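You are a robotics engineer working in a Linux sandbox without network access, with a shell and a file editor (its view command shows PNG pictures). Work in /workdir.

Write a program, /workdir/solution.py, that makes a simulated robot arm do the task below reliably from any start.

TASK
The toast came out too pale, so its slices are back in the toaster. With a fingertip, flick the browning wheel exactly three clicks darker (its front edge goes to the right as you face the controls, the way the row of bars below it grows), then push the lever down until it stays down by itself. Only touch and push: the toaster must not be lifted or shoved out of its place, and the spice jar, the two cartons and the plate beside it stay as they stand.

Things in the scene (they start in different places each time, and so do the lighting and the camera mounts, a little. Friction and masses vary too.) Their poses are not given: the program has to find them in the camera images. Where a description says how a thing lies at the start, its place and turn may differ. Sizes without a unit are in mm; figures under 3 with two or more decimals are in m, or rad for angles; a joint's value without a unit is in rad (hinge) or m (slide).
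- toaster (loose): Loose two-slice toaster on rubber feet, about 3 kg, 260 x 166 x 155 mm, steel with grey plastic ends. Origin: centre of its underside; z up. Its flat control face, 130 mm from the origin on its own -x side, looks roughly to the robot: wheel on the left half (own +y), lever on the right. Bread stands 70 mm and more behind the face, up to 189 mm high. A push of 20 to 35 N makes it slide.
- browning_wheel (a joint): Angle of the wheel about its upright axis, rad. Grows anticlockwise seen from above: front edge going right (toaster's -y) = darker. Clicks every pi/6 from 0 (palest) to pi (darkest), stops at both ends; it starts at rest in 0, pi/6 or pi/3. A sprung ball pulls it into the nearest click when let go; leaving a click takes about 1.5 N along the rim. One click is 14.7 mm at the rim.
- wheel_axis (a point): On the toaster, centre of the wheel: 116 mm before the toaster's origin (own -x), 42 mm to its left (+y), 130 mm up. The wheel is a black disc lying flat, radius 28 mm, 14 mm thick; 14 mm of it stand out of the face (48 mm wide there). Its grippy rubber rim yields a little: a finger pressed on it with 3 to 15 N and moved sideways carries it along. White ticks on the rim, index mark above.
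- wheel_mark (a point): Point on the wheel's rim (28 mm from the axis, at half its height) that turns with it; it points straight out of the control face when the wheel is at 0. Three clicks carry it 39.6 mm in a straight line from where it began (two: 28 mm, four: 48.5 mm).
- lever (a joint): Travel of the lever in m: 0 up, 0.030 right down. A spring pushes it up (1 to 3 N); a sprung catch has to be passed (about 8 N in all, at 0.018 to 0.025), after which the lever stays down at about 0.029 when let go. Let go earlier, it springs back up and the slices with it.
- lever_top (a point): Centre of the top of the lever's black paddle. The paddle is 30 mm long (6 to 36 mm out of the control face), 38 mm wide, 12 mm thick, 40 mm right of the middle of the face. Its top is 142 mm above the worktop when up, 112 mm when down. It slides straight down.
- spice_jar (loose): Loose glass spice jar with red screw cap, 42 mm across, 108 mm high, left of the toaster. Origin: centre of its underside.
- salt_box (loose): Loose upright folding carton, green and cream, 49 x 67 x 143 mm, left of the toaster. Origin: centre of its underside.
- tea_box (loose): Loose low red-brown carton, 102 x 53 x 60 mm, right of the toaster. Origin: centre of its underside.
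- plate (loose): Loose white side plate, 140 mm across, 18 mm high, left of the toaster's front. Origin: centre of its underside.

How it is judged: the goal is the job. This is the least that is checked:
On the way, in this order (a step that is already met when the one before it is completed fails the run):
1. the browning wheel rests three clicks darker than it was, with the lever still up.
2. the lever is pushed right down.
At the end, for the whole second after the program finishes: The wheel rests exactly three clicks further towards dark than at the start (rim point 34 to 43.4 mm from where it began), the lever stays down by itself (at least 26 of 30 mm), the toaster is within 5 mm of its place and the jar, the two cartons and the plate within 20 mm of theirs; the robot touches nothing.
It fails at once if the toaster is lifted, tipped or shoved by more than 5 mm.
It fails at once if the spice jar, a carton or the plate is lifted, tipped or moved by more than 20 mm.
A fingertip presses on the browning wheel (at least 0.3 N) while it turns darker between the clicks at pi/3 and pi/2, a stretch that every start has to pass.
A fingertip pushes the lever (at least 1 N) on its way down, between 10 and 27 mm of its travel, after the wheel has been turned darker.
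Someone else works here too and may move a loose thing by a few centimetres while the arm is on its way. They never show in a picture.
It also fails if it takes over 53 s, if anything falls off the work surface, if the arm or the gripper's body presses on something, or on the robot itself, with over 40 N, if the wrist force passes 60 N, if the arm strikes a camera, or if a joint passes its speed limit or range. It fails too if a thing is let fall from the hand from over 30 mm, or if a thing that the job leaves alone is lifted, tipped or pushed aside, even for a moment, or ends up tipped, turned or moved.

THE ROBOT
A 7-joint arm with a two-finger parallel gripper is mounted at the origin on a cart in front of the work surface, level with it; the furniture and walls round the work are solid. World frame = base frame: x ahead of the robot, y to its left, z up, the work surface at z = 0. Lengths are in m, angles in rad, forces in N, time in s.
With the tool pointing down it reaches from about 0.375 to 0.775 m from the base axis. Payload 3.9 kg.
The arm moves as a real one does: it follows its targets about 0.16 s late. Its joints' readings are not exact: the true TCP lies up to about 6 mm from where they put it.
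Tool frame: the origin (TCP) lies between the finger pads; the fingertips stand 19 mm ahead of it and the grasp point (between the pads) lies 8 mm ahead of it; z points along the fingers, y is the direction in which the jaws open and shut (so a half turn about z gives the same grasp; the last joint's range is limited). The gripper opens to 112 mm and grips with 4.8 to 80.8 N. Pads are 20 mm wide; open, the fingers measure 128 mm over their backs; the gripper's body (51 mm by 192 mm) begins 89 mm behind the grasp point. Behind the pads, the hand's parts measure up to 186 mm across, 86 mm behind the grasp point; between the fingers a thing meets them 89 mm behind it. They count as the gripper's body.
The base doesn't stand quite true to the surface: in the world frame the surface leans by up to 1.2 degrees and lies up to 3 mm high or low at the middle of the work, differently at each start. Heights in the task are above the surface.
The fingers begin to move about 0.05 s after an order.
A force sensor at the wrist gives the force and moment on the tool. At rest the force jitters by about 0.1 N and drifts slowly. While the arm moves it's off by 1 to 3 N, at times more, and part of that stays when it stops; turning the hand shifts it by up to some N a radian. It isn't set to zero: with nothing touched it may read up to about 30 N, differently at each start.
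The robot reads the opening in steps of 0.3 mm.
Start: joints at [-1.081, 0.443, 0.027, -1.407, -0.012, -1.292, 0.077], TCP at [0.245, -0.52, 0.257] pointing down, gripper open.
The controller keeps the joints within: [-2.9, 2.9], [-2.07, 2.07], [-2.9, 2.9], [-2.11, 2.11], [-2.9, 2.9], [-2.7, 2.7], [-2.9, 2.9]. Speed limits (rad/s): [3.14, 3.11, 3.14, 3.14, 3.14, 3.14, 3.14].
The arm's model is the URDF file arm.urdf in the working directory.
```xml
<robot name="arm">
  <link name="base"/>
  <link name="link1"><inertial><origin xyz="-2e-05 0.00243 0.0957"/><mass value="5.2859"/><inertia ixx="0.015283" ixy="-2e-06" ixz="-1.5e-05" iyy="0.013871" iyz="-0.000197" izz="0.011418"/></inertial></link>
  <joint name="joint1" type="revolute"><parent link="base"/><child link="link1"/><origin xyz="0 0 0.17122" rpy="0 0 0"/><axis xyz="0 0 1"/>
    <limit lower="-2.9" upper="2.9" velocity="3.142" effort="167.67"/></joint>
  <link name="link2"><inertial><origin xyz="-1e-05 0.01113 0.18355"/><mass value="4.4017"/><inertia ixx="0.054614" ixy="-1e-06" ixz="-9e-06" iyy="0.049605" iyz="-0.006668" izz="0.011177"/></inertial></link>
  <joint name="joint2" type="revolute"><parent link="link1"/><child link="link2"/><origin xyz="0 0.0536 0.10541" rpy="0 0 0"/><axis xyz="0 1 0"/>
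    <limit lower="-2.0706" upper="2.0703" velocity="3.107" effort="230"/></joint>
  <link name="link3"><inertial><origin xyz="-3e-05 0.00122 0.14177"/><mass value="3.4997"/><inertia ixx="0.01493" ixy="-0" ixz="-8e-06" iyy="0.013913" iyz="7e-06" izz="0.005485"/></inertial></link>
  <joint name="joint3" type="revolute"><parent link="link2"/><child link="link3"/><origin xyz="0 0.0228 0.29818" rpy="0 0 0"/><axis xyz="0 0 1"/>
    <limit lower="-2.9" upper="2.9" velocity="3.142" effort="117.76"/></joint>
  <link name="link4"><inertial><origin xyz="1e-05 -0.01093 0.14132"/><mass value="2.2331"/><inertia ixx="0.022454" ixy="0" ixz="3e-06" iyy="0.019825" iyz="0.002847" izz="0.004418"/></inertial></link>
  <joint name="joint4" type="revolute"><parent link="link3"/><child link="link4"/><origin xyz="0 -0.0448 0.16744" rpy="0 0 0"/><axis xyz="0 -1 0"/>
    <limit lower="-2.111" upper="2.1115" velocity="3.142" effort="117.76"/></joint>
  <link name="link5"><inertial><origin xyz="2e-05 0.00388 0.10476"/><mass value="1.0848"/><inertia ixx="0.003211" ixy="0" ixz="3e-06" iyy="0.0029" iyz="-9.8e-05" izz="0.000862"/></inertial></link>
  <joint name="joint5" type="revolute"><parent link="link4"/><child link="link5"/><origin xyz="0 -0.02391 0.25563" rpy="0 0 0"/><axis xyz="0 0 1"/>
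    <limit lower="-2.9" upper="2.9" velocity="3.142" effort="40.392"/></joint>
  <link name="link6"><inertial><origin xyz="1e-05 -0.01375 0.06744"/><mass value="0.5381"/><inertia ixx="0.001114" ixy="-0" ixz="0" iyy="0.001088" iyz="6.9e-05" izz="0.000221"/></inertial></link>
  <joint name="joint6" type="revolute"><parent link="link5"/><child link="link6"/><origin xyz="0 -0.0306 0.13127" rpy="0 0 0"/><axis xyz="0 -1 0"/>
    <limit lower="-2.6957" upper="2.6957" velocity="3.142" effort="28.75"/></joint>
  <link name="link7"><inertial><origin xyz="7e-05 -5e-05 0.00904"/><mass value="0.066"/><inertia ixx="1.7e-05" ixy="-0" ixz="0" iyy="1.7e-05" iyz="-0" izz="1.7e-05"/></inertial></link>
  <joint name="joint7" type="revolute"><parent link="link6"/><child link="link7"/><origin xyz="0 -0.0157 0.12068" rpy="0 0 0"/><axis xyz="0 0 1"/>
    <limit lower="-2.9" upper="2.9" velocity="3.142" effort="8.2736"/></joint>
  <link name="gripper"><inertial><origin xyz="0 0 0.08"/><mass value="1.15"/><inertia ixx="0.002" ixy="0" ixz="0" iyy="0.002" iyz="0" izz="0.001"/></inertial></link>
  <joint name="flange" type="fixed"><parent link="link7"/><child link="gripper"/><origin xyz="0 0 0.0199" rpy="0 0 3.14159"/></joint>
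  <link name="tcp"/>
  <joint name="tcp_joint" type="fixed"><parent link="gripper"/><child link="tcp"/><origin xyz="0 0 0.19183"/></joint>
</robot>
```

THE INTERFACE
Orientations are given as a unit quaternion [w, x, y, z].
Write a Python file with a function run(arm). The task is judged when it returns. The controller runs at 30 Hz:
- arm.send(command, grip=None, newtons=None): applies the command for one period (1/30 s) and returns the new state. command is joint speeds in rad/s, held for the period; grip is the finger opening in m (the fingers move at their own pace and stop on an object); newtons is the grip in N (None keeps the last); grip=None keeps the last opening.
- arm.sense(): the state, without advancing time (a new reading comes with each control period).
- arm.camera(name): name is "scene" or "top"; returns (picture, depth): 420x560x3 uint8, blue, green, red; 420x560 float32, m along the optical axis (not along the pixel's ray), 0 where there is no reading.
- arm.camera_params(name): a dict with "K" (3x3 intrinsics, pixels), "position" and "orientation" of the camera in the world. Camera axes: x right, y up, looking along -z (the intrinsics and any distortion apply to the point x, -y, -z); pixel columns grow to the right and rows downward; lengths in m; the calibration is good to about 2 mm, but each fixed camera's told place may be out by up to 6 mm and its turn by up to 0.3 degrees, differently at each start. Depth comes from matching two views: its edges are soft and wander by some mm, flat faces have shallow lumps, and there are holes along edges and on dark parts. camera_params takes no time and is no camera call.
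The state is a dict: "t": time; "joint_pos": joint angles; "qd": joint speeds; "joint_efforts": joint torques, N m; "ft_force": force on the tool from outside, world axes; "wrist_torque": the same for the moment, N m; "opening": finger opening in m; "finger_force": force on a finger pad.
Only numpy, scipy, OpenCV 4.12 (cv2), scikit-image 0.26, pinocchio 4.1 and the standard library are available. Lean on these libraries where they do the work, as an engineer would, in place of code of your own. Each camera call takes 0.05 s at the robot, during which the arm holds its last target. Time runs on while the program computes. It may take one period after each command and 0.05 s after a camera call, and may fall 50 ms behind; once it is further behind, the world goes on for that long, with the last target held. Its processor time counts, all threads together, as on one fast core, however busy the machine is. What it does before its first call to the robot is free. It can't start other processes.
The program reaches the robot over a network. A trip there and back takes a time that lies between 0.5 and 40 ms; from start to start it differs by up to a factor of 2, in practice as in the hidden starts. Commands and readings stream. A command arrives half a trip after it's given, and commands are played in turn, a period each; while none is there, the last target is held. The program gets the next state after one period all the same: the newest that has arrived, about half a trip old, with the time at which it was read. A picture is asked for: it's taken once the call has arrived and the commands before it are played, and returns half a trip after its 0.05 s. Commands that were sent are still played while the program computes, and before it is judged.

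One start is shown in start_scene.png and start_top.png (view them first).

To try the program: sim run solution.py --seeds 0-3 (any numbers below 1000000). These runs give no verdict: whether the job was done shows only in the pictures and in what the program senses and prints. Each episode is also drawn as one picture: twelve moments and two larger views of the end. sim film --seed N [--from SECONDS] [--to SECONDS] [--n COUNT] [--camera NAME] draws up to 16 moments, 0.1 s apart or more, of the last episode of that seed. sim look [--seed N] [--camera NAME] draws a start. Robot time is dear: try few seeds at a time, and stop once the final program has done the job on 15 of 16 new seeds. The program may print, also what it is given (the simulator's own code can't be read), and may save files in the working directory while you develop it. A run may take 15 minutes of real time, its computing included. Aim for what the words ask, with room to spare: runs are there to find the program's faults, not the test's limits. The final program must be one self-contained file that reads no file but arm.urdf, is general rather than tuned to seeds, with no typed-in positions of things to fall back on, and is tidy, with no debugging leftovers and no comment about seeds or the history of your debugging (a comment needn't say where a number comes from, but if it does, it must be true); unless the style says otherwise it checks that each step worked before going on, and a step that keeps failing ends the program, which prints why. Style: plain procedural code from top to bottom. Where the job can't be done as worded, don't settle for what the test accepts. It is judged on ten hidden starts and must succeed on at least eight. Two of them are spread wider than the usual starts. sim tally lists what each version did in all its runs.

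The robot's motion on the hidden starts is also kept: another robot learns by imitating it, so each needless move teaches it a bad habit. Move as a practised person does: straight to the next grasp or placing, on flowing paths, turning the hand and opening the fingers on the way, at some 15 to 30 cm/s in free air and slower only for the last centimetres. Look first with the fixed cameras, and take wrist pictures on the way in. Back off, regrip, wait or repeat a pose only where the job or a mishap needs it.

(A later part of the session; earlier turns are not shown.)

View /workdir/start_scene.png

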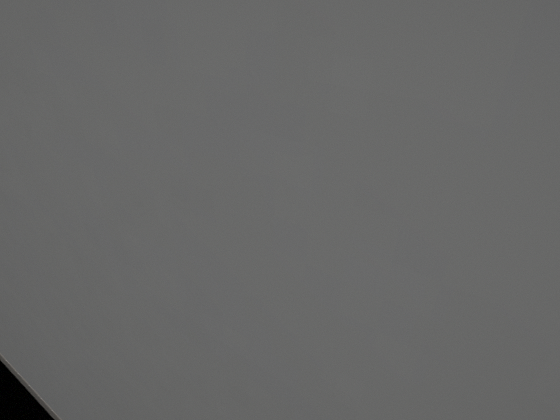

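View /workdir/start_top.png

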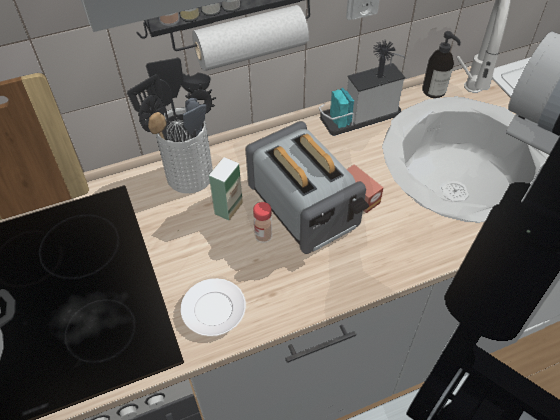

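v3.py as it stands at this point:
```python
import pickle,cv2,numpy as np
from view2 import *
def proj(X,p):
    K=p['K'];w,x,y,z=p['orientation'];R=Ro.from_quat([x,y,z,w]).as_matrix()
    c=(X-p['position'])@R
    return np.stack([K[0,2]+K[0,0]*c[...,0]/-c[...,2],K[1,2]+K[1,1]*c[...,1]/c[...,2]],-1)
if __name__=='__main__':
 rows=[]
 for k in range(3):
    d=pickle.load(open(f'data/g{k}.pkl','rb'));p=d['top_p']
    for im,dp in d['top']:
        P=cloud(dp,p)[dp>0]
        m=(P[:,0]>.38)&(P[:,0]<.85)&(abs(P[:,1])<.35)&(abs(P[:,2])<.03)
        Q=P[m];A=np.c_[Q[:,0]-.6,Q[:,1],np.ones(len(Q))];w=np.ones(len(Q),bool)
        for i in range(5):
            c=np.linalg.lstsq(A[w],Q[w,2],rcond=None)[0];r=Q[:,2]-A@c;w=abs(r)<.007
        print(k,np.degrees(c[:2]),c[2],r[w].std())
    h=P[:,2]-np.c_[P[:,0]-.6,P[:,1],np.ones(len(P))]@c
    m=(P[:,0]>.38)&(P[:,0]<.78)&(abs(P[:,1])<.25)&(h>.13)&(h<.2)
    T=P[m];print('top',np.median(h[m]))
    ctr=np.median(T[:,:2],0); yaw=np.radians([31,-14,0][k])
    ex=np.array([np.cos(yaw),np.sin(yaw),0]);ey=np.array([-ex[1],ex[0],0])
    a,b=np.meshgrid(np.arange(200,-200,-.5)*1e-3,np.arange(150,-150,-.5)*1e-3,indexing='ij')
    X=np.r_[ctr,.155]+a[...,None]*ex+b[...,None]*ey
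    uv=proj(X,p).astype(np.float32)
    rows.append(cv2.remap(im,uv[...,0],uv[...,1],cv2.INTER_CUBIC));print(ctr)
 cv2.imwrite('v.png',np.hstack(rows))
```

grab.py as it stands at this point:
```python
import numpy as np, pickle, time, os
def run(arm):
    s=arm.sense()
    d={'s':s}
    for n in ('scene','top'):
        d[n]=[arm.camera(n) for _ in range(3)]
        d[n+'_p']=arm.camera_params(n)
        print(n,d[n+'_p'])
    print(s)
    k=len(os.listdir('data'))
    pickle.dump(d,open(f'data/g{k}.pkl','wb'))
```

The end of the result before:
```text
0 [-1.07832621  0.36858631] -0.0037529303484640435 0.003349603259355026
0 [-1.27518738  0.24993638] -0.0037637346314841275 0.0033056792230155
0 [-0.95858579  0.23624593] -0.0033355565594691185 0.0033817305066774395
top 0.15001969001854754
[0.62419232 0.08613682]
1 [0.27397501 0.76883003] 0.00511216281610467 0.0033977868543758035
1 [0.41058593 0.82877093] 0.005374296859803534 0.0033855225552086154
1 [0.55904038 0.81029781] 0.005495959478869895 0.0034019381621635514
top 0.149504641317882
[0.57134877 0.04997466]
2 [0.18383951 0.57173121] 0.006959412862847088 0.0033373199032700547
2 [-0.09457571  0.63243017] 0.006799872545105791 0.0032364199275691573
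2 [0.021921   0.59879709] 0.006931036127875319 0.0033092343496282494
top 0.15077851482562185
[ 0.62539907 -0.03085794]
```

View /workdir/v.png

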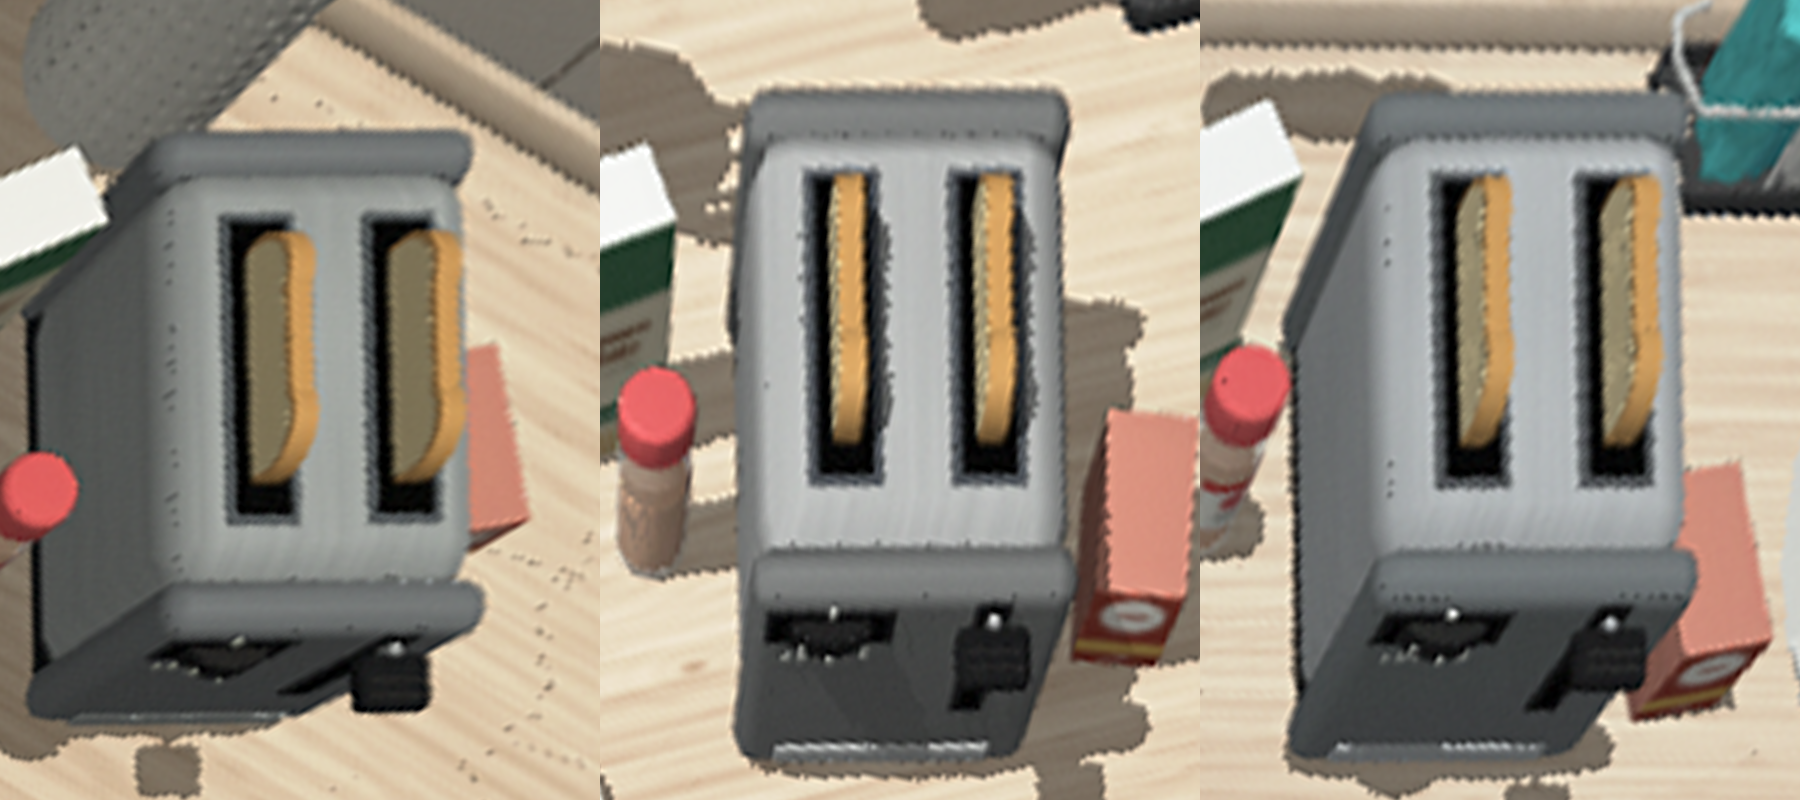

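```bash
cd /workdir; cat > ex1.py <<'E'
import numpy as np, pickle, pinocchio as pin
M=pin.buildModelFromUrdf('arm.urdf');D=M.createData();F=M.getFrameId('tcp');DT=1/30
def fk(q):
    pin.framesForwardKinematics(M,D,q);return D.oMf[F].translation.copy(),D.oMf[F].rotation.copy()
def ik(q,p,R):
    q=q.copy()
    for i in range(3):
        p0,R0=fk(q);e=np.r_[p-p0,pin.log3(R@R0.T)]
        J=pin.computeFrameJacobian(M,D,q,F,pin.LOCAL_WORLD_ALIGNED)
        q+=J.T@np.linalg.solve(J@J.T+1e-5*np.eye(6),e)
    return q
def down(a): return pin.rpy.rpyToMatrix(0,0,a)@np.diag([-1.,1,-1])
def run(arm):
    q=arm.sense()['joint_pos'].copy();log=[];pics=[]
    print(fk(q))
    def go(p,R,T):
        nonlocal q
        p0,R0=fk(q);w=pin.log3(R@R0.T);n=int(T*30)
        for i in range(1,n+16):
            s=min(i/n,1);s=s**3*(10-15*s+6*s*s)
            qn=ik(q,p0+s*(p-p0),pin.exp3(s*w)@R0);st=arm.send((qn-q)/DT,grip=0.);q=qn;log.append((q,st))
        pics.append((arm.camera('top'),st));print(q.round(2))
    go(np.array([.41,-.15,.25]),down(0),2.2)
    go(np.array([.42,.012,.135]),down(0),1.3)
    go(np.array([.45,.035,.135]),down(0),.6)
    go(np.array([.42,.012,.135]),down(-1.57),1.5)
    pickle.dump((log,pics,arm.camera_params('top')),open('data/e1.pkl','wb'))
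E
python3 -c "
from ex1 import *
print(fk(np.array([-1.081, 0.443, 0.027, -1.407, -0.012, -1.292, 0.077])))"
```

```text
(array([ 0.24522627, -0.52003136,  0.25753056]), array([[ 4.26390998e-01, -9.04538948e-01, -9.03494226e-05],
       [-9.04538918e-01, -4.26391007e-01,  2.32781648e-04],
       [-2.49084249e-04, -1.75314303e-05, -9.99999969e-01]]))
```

```bash
cd /workdir; sed -i 's/np.diag(\[-1.,1,-1\])/np.diag([1.,-1,-1])/' ex1.py; sim run ex1.py --seeds 2; sim film --seed 2 --camera foo; cat > v4.py <<'E'
from v3 import *
from ex1 import fk
log,pics,p=pickle.load(open('data/e1.pkl','rb'))
o=[]
for (im,dp),st in pics:
    x,R=fk(st['joint_pos']);u,v=proj(x,p);cu,cv=int(u),int(v)
    z=cv2.resize(im[cv-80:cv+60,cu-70:cu+70],None,fx=6,fy=6,interpolation=cv2.INTER_CUBIC)
    for t in (x,x+R[:,2]*.019):
        u,v=proj(t,p);cv2.circle(z,(int((u-cu+70.5)*6),int((v-cv+80.5)*6)),3,(0,0,255),-1)
    o.append(z)
cv2.imwrite('v.png',np.vstack([np.hstack(o[:2]),np.hstack(o[2:])]))
for q,s in log[::4]: print(round(s['t'],2),(fk(q)[0]*1e3).round(1),((fk(s['joint_pos'])[0]-fk(q)[0])*1e3).round(2),s['ft_force'].round(2),s['wrist_torque'].round(3),round(s['opening'],4))
E
python3 v4.py
```

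View /workdir/v.png

```text
seed 2: ran (9.17 s, 0.07 s of it while the program computed)
  peaks (forces smoothed over 0.04 s; joint_speed as a share of its limit): {'wrist_N': 13.08, 'joint_speed': 0.55}
  printed:
    (array([ 0.2452562 , -0.51970396,  0.25683314]), array([[ 4.26758052e-01, -9.04365679e-01, -5.33026664e-04],
           [-9.04364775e-01, -4.26758380e-01,  1.28043757e-03],
           [-1.38545739e-03, -6.43865053e-05, -9.99999038e-01]]))
    [-0.58  0.12  0.36 -1.87 -0.04 -1.16 -0.2 ]
    [-0.28  0.21  0.48 -2.11 -0.13 -0.84  0.27]
    [-0.25  0.27  0.5  -2.04 -0.17 -0.87  0.35]
    [-0.06  0.25  0.21 -2.06 -0.07 -0.84  1.76]
seed 2 drawn, picture: /workdir/pics/film_4_2.png
1 run
0.03 [ 245.3 -519.7  256.8] [-0.01 -0.01  0.  ] [-0.33 -1.63 -6.29] [ 0.047 -0.094  0.015] 0.112
0.17 [ 245.9 -518.3  256.8] [-0.65 -1.43  0.03] [-0.19 -1.51 -6.32] [ 0.045 -0.093  0.011] 0.1026
0.3 [ 248.6 -512.1  256.7] [-3.38 -7.56  0.15] [-0.16 -2.   -6.52] [ 0.009 -0.095  0.022] 0.0861
0.43 [ 254.4 -499.1  256.5] [ -7.98 -15.37  -0.09] [-0.94 -2.58 -7.02] [-0.016 -0.05   0.02 ] 0.0697
0.57 [ 263.7 -478.4  256.1] [-10.65 -22.68   0.27] [-0.12 -1.39 -6.28] [ 0.008 -0.069  0.022] 0.053
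0.7 [ 276.2 -450.2  255.5] [-13.54 -30.72   0.98] [ 0.62 -1.59 -5.9 ] [ 0.008 -0.074  0.013] 0.0363
0.83 [ 291.6 -415.6  254.9] [-16.68 -38.39   1.33] [-0.21 -2.32 -5.95] [ 0.027 -0.058  0.013] 0.0196
0.97 [ 309.1 -376.5  254.2] [-18.98 -44.22   1.61] [-0.63 -1.44 -4.63] [ 0.037 -0.063  0.012] 0.0037
1.1 [ 327.6 -334.9  253.4] [-20.19 -47.59   1.86] [ 0.22 -1.39 -5.86] [ 0.062 -0.065  0.004] 0.0005
1.23 [ 346.2 -293.2  252.6] [-20.25 -48.22   2.04] [-0.69 -1.61 -6.09] [ 0.076 -0.052  0.001] 0.0005
1.37 [ 363.6 -254.1  251.9] [-19.2  -46.04   2.13] [-0.4  -0.95 -7.91] [ 0.11  -0.049  0.004] 0.0005
1.5 [ 379.  -219.5  251.3] [-17.15 -41.25   2.1 ] [ 0.76 -0.61 -7.22] [ 0.121 -0.057  0.004] 0.0005
1.63 [ 391.6 -191.3  250.8] [-14.24 -34.27   1.98] [ 0.43  0.1  -6.88] [ 0.135 -0.05  -0.008] 0.0005
1.77 [ 400.8 -170.6  250.4] [-10.75 -25.85   1.77] [ 0.41 -0.02 -6.87] [ 0.146 -0.043 -0.004] 0.0005
1.9 [ 406.6 -157.6  250.1] [ -6.94 -17.03   1.27] [-0.45  0.56 -5.15] [ 0.149 -0.046 -0.004] 0.0005
2.03 [ 409.4 -151.4  250. ] [-3.52 -9.01  0.78] [-0.19  1.02 -6.42] [ 0.139 -0.042 -0.008] 0.0005
2.17 [ 410. -150.  250.] [-1.04 -3.27  0.53] [-0.39  0.75 -6.21] [ 0.133 -0.035 -0.011] 0.0005
2.3 [ 410. -150.  250.] [-0.06 -1.01  0.46] [-0.29  0.61 -6.23] [ 0.102 -0.02  -0.004] 0.0005
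2.43 [ 410. -150.  250.] [ 0.11 -0.61  0.48] [-0.58  0.39 -6.24] [ 0.1   -0.01  -0.004] 0.0005
2.57 [ 410. -150.  250.] [ 0.19 -0.45  0.5 ] [-0.38  0.26 -6.22] [ 0.104 -0.019 -0.006] 0.0005
2.7 [ 410. -150.  250.] [ 0.25 -0.33  0.52] [-0.56  0.29 -6.1 ] [ 0.104 -0.017 -0.006] 0.0005
2.95 [ 410.1 -148.5  248.9] [ 0.23 -1.65  1.54] [-0.51  0.12 -6.09] [ 0.087 -0.012 -0.015] 0.0005
3.08 [ 410.6 -140.   242.9] [-0.11 -8.39  6.25] [-0.28 -0.11 -5.97] [ 0.061 -0.002  0.001] 0.0005
3.22 [ 411.7 -121.9  230.1] [ -0.66 -18.66  13.33] [-0.45 -1.05 -6.03] [ 0.035 -0.009 -0.003] 0.0005
3.35 [413.4 -95.7 211.4] [ -1.   -28.    20.68] [ 0.24 -0.84 -5.44] [ 0.052 -0.004 -0.005] 0.0005
3.48 [415.2 -65.1 189.7] [ -0.75 -34.13  27.32] [-0.84  0.32 -5.75] [ 0.073  0.004 -0.014] 0.0005
3.62 [417.1 -35.2 168.5] [ -0.29 -34.78  28.66] [-1.12 -0.53 -6.01] [ 0.102 -0.003 -0.01 ] 0.0005
3.75 [418.6 -10.7 151.1] [  0.08 -29.74  25.15] [-0.7   0.9  -5.84] [ 0.136 -0.009 -0.009] 0.0005
3.88 [419.6   5.  140. ] [  0.44 -20.36  18.56] [-0.7   1.59 -6.04] [ 0.16  -0.015 -0.004] 0.0005
4.02 [420.   11.3 135.5] [ 0.75 -9.6  10.98] [-0.16  1.19 -7.3 ] [ 0.167 -0.012 -0.009] 0.0005
4.15 [420.  12. 135.] [ 0.9  -3.57  5.2 ] [-0.27 -6.72 -4.86] [-1.431 -0.121 -0.075] 0.0005
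4.28 [420.  12. 135.] [ 0.79 -2.45  2.89] [ 0.33 -6.71 -4.78] [-1.449 -0.116 -0.073] 0.0005
4.42 [420.  12. 135.] [ 0.83 -2.35  2.71] [-0.41 -7.08 -4.51] [-1.485  0.052 -0.059] 0.0005
4.55 [420.  12. 135.] [ 0.83 -2.35  2.7 ] [-0.56 -6.94 -4.69] [-1.466  0.104 -0.06 ] 0.0005
4.73 [420.3  12.3 135. ] [ 0.49 -2.62  2.71] [-0.67 -6.8  -4.51] [-1.474  0.109 -0.054] 0.0005
4.87 [426.3  16.8 135. ] [-5.48 -7.09  2.33] [-0.37 -8.06 -4.46] [-1.665  0.034 -0.07 ] 0.0005
5.0 [438.1  25.9 135. ] [-16.3  -12.58   0.2 ] [-10.36  -6.98  -5.76] [-1.416  1.999  0.013] 0.0005
5.13 [447.7  33.2 135. ] [-17.78 -12.07  -0.63] [-11.13  -5.99  -4.99] [-1.137  2.203  0.04 ] 0.0005
5.27 [450.  35. 135.] [-10.51  -6.13  -0.85] [-9.8  -4.47 -4.59] [-0.953  2.128  0.042] 0.0005
5.4 [450.  35. 135.] [-7.14 -3.17 -1.08] [-11.2   -4.49  -4.65] [-0.987  2.24   0.039] 0.0005
5.53 [450.  35. 135.] [-6.71 -2.85 -1.03] [-11.79  -4.64  -4.5 ] [-0.975  2.345  0.044] 0.0005
5.67 [450.  35. 135.] [-6.55 -2.86 -0.93] [-11.77  -5.04  -4.65] [-1.026  2.369  0.041] 0.0005
5.85 [450.  35. 135.] [-6.55 -2.85 -0.93] [-11.85  -5.05  -4.58] [-1.025  2.372  0.037] 0.0005
5.98 [449.7  34.7 135. ] [-6.17 -2.6  -0.92] [-10.87  -5.17  -4.54] [-1.086  2.188  0.028] 0.0005
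6.12 [448.3  33.7 135. ] [-4.76 -0.61 -0.9 ] [-8.53 -7.01 -4.79] [-1.43   1.673  0.012] 0.0005
6.25 [445.5  31.6 135. ] [-1.85  1.73 -0.81] [-2.92 -2.16 -4.61] [-0.264  0.523  0.008] 0.0005
6.38 [441.6  28.6 135. ] [ 1.97  4.28 -1.27] [-0.29  0.49 -6.91] [ 0.118 -0.056 -0.002] 0.0005
6.52 [436.9  24.9 135. ] [ 4.04  5.56 -2.07] [ 0.37 -0.71 -6.43] [ 0.104 -0.056  0.001] 0.0005
6.65 [431.9  21.1 135. ] [ 6.26  6.13 -1.46] [ 0.18 -1.3  -7.37] [ 0.09  -0.103  0.011] 0.0005
6.78 [427.3  17.6 135. ] [ 6.16  5.89 -1.34] [ 0.68 -0.91 -6.86] [ 0.077 -0.083  0.011] 0.0005
6.92 [423.7  14.8 135. ] [ 5.22  5.12 -1.33] [-0.18 -1.96 -5.23] [ 0.052 -0.095  0.02 ] 0.0005
7.05 [421.3  13.  135. ] [ 3.84  4.05 -1.32] [-0.33 -1.5  -6.35] [ 0.044 -0.096  0.021] 0.0005
7.18 [420.2  12.1 135. ] [ 2.36  2.91 -1.31] [-0.5  -2.25 -6.09] [ 0.026 -0.093  0.033] 0.0005
7.32 [420.  12. 135.] [ 1.23  2.08 -1.3 ] [-1.26 -2.5  -6.43] [ 0.021 -0.107  0.033] 0.0005
7.45 [420.  12. 135.] [ 0.67  1.45 -0.91] [-0.58 -2.32 -6.37] [ 0.022 -0.108  0.04 ] 0.0005
7.58 [420.  12. 135.] [ 0.55  0.56 -0.21] [-0.56 -2.31 -6.11] [ 0.022 -0.104  0.027] 0.0005
7.72 [420.  12. 135.] [0.53 0.19 0.19] [-0.62 -2.3  -6.65] [ 0.019 -0.106  0.031] 0.0005
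refused: cameras: scene, top
```

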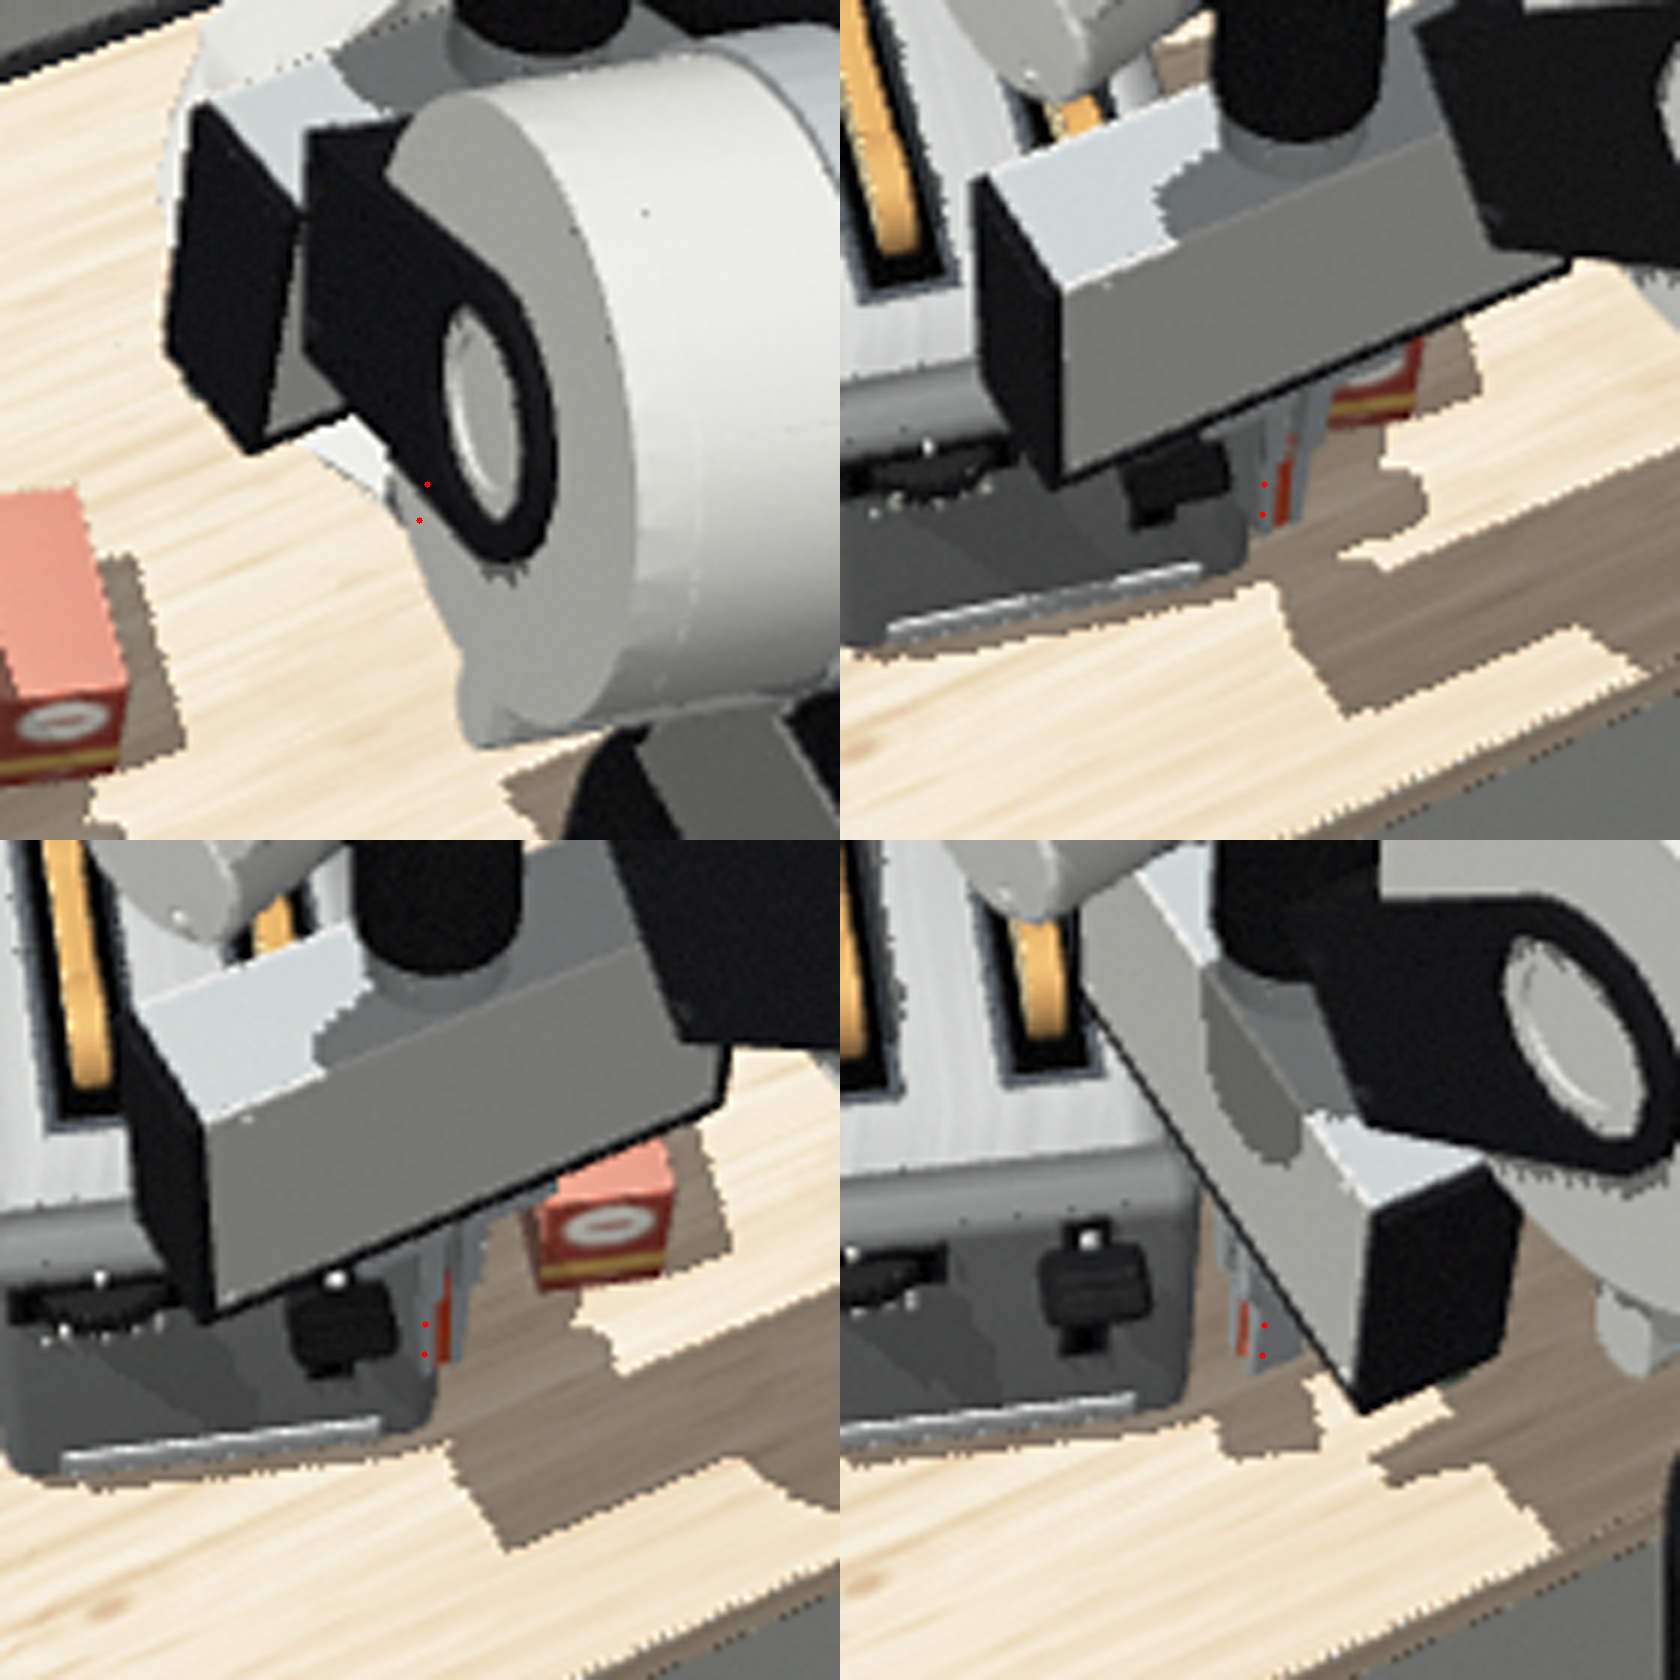

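View /workdir/pics/film_4_2.png

```bash
cd /workdir; cat > v5.py <<'E'
from v3 import *
from ex1 import fk
log,pics,p=pickle.load(open('data/e1.pkl','rb'))
o=[]
for (im,dp),st in pics[1:]:
    x,R=fk(st['joint_pos']);u,v=proj(x,p);cu,cv=int(u),int(v)
    z=cv2.resize(im[cv-28:cv+16,cu-18:cu+18],None,fx=16,fy=16,interpolation=cv2.INTER_NEAREST)
    for t in [x+R@[a,b,c] for a in(-.01,.01) for b in (-.008,.008) for c in (.019,)]+[x+R@[-.01,0,0]]:
        u,v=proj(t,p);cv2.circle(z,(int((u-cu+18.5)*16),int((v-cv+28.5)*16)),3,(0,255,0),-1)
    o.append(z)
    print(im[cv+2,cu-3:cu+8])
cv2.imwrite('v.png',np.vstack([np.hstack(o),np.hstack([cv2.resize(pics[i][0][0],(576,432)) for i in (1,2,3)])]))
E
python3 v5.py
```

View /workdir/v.png

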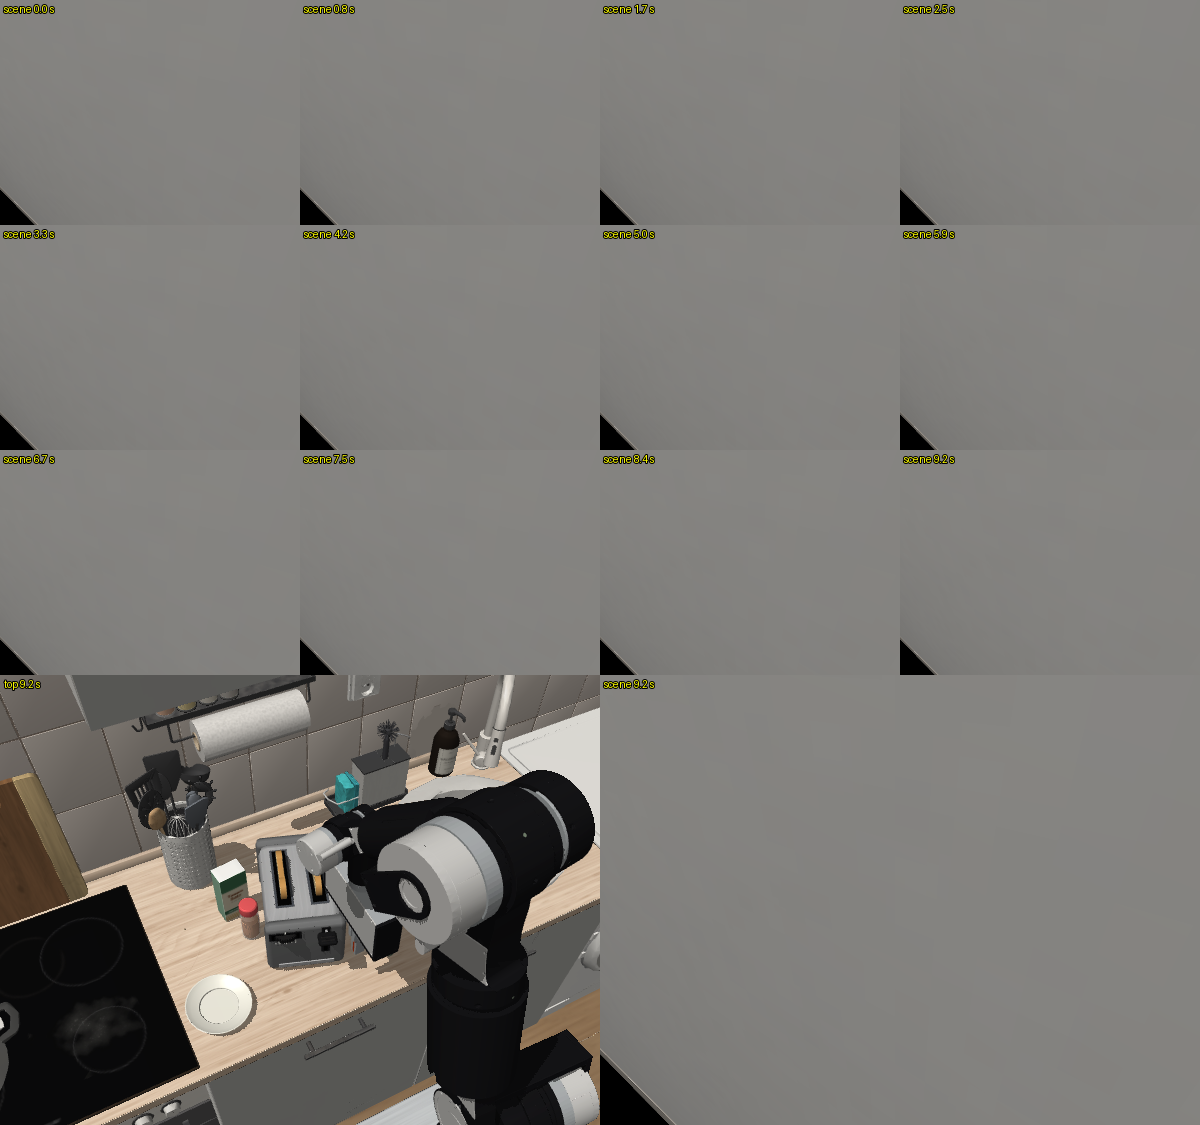

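```text
[[ 82  83  81]
 [ 80  81  79]
 [ 84  86  82]
 [ 98  98  94]
 [105 104  98]
 [ 72  79 105]
 [ 27  45 115]
 [ 27  45 110]
 [ 95  95  98]
 [102 102  94]
 [106 116 121]]
[[ 79  79  77]
 [ 81  82  80]
 [ 87  88  85]
 [102 101  98]
 [106 104  99]
 [ 71  79 105]
 [ 30  47 121]
 [ 11  35 120]
 [ 96  96 102]
 [104 102  97]
 [102 107 110]]
[[ 42  63 142]
 [130 132 136]
 [119 119 113]
 [100  99  97]
 [ 99  98  95]
 [ 99  99  95]
 [ 99  98  96]
 [ 99  97  95]
 [102 101  98]
 [ 96  94  93]
 [ 61  59  56]]
```

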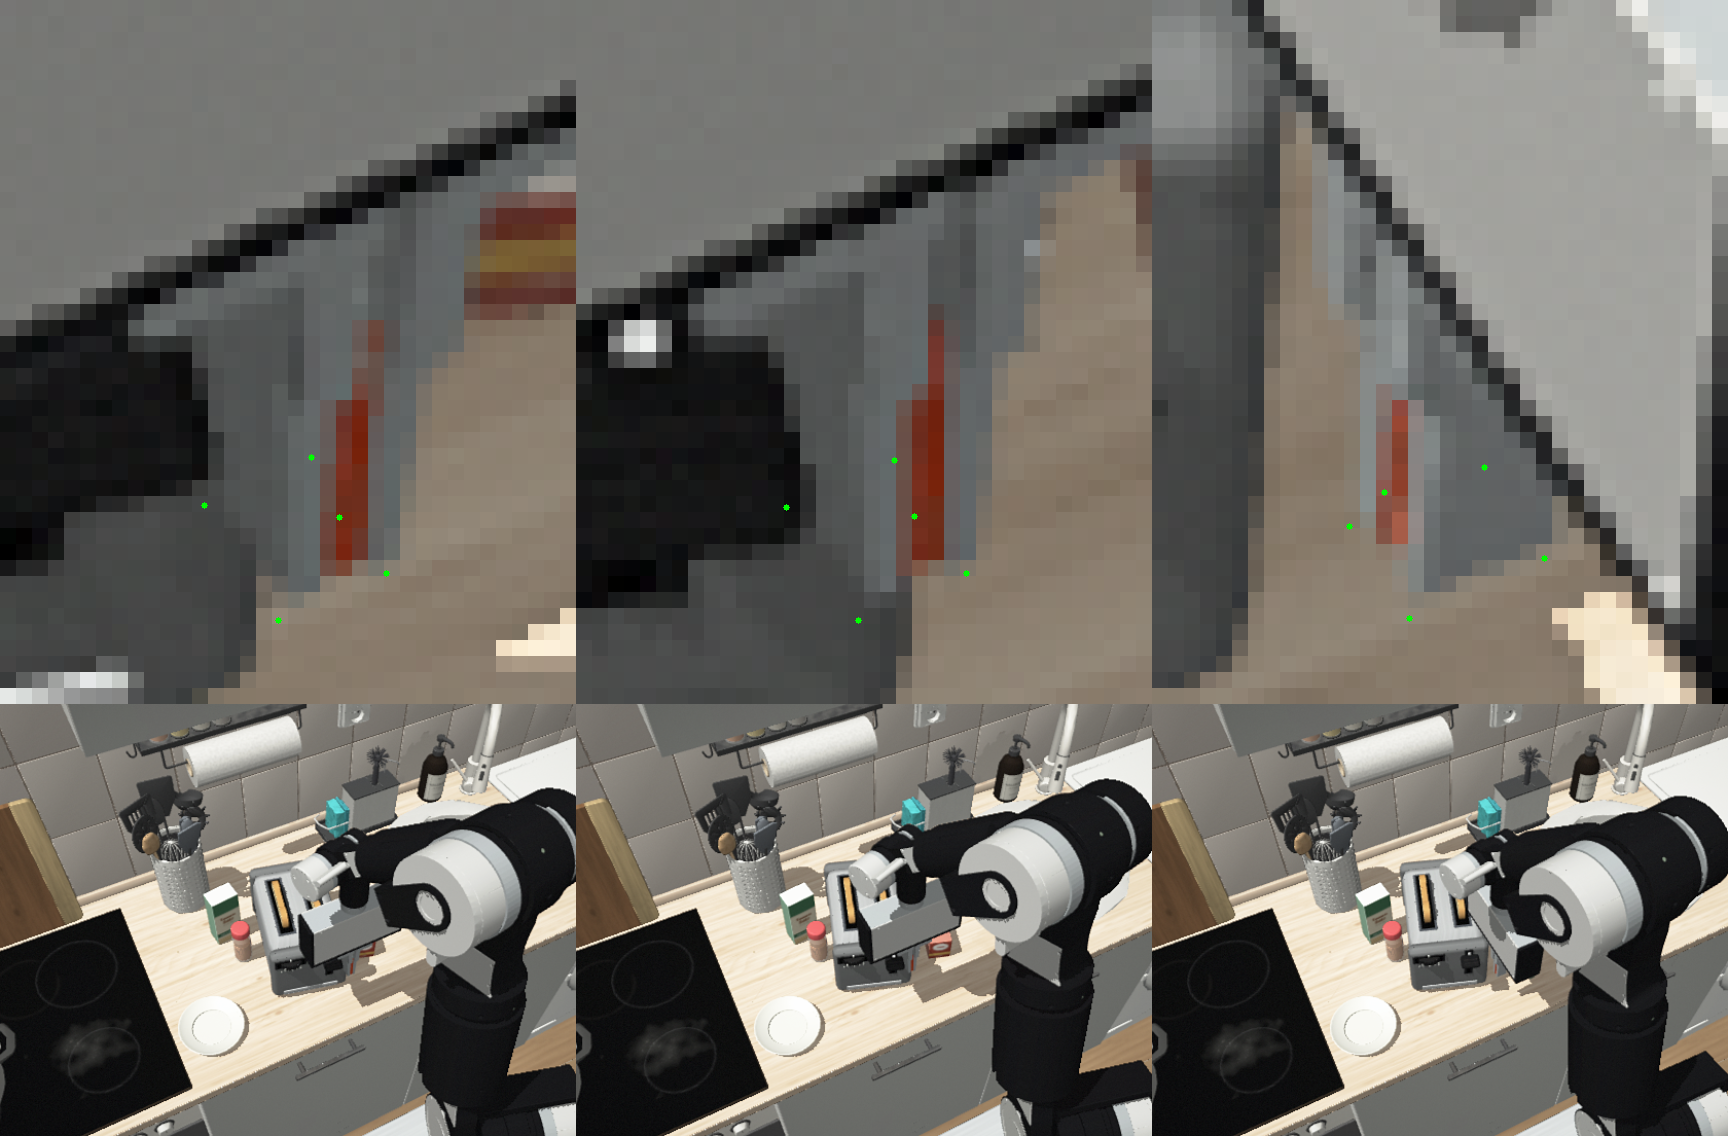

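```bash
cd /workdir; mkdir -p st; cat > grab.py <<'E'
import pickle
def run(arm):
    p=arm.camera_params('top');k='%05d'%(abs(p['position'][0])*1e5)
    pickle.dump((arm.camera('top'),p),open(f'st/{k}.pkl','wb'));print(k)
E
sim run grab.py --seeds 0-19 | grep -v -e peaks -e printed | paste - - ; python3 -c "
import pickle,glob,cv2,numpy as np
I=[pickle.load(open(f,'rb'))[0][0][90:350,130:470] for f in sorted(glob.glob('st/*'))]
cv2.imwrite('v.png',np.vstack([np.hstack(I[i:i+5]) for i in range(0,20,5)]))"
```

View /workdir/v.png

```text
seed 0: ran (1.43 s, 0.08 s of it while the program computed)	    13402
seed 1: ran (1.35 s)	    11581
seed 2: ran (1.46 s, 0.11 s of it while the program computed)	    15246
seed 3: ran (1.35 s)	    15591
seed 4: ran (1.35 s)	    11914
seed 5: ran (1.35 s)	    15760
seed 6: ran (1.35 s)	    13362
seed 7: ran (1.35 s)	    14390
seed 8: ran (1.35 s)	    15114
seed 9: ran (1.35 s)	    14485
seed 10: ran (1.35 s)	    12952
seed 11: ran (1.35 s)	    16586
seed 12: ran (1.35 s)	    16862
seed 13: ran (1.35 s)	    12099
seed 14: ran (1.35 s)	    16868
seed 15: ran (1.35 s)	    15858
seed 16: ran (1.35 s)	    15702
seed 17: ran (1.35 s)	    14237
seed 18: ran (1.35 s)	    18266
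seed 19: ran (1.35 s)	    16612
20 run
```

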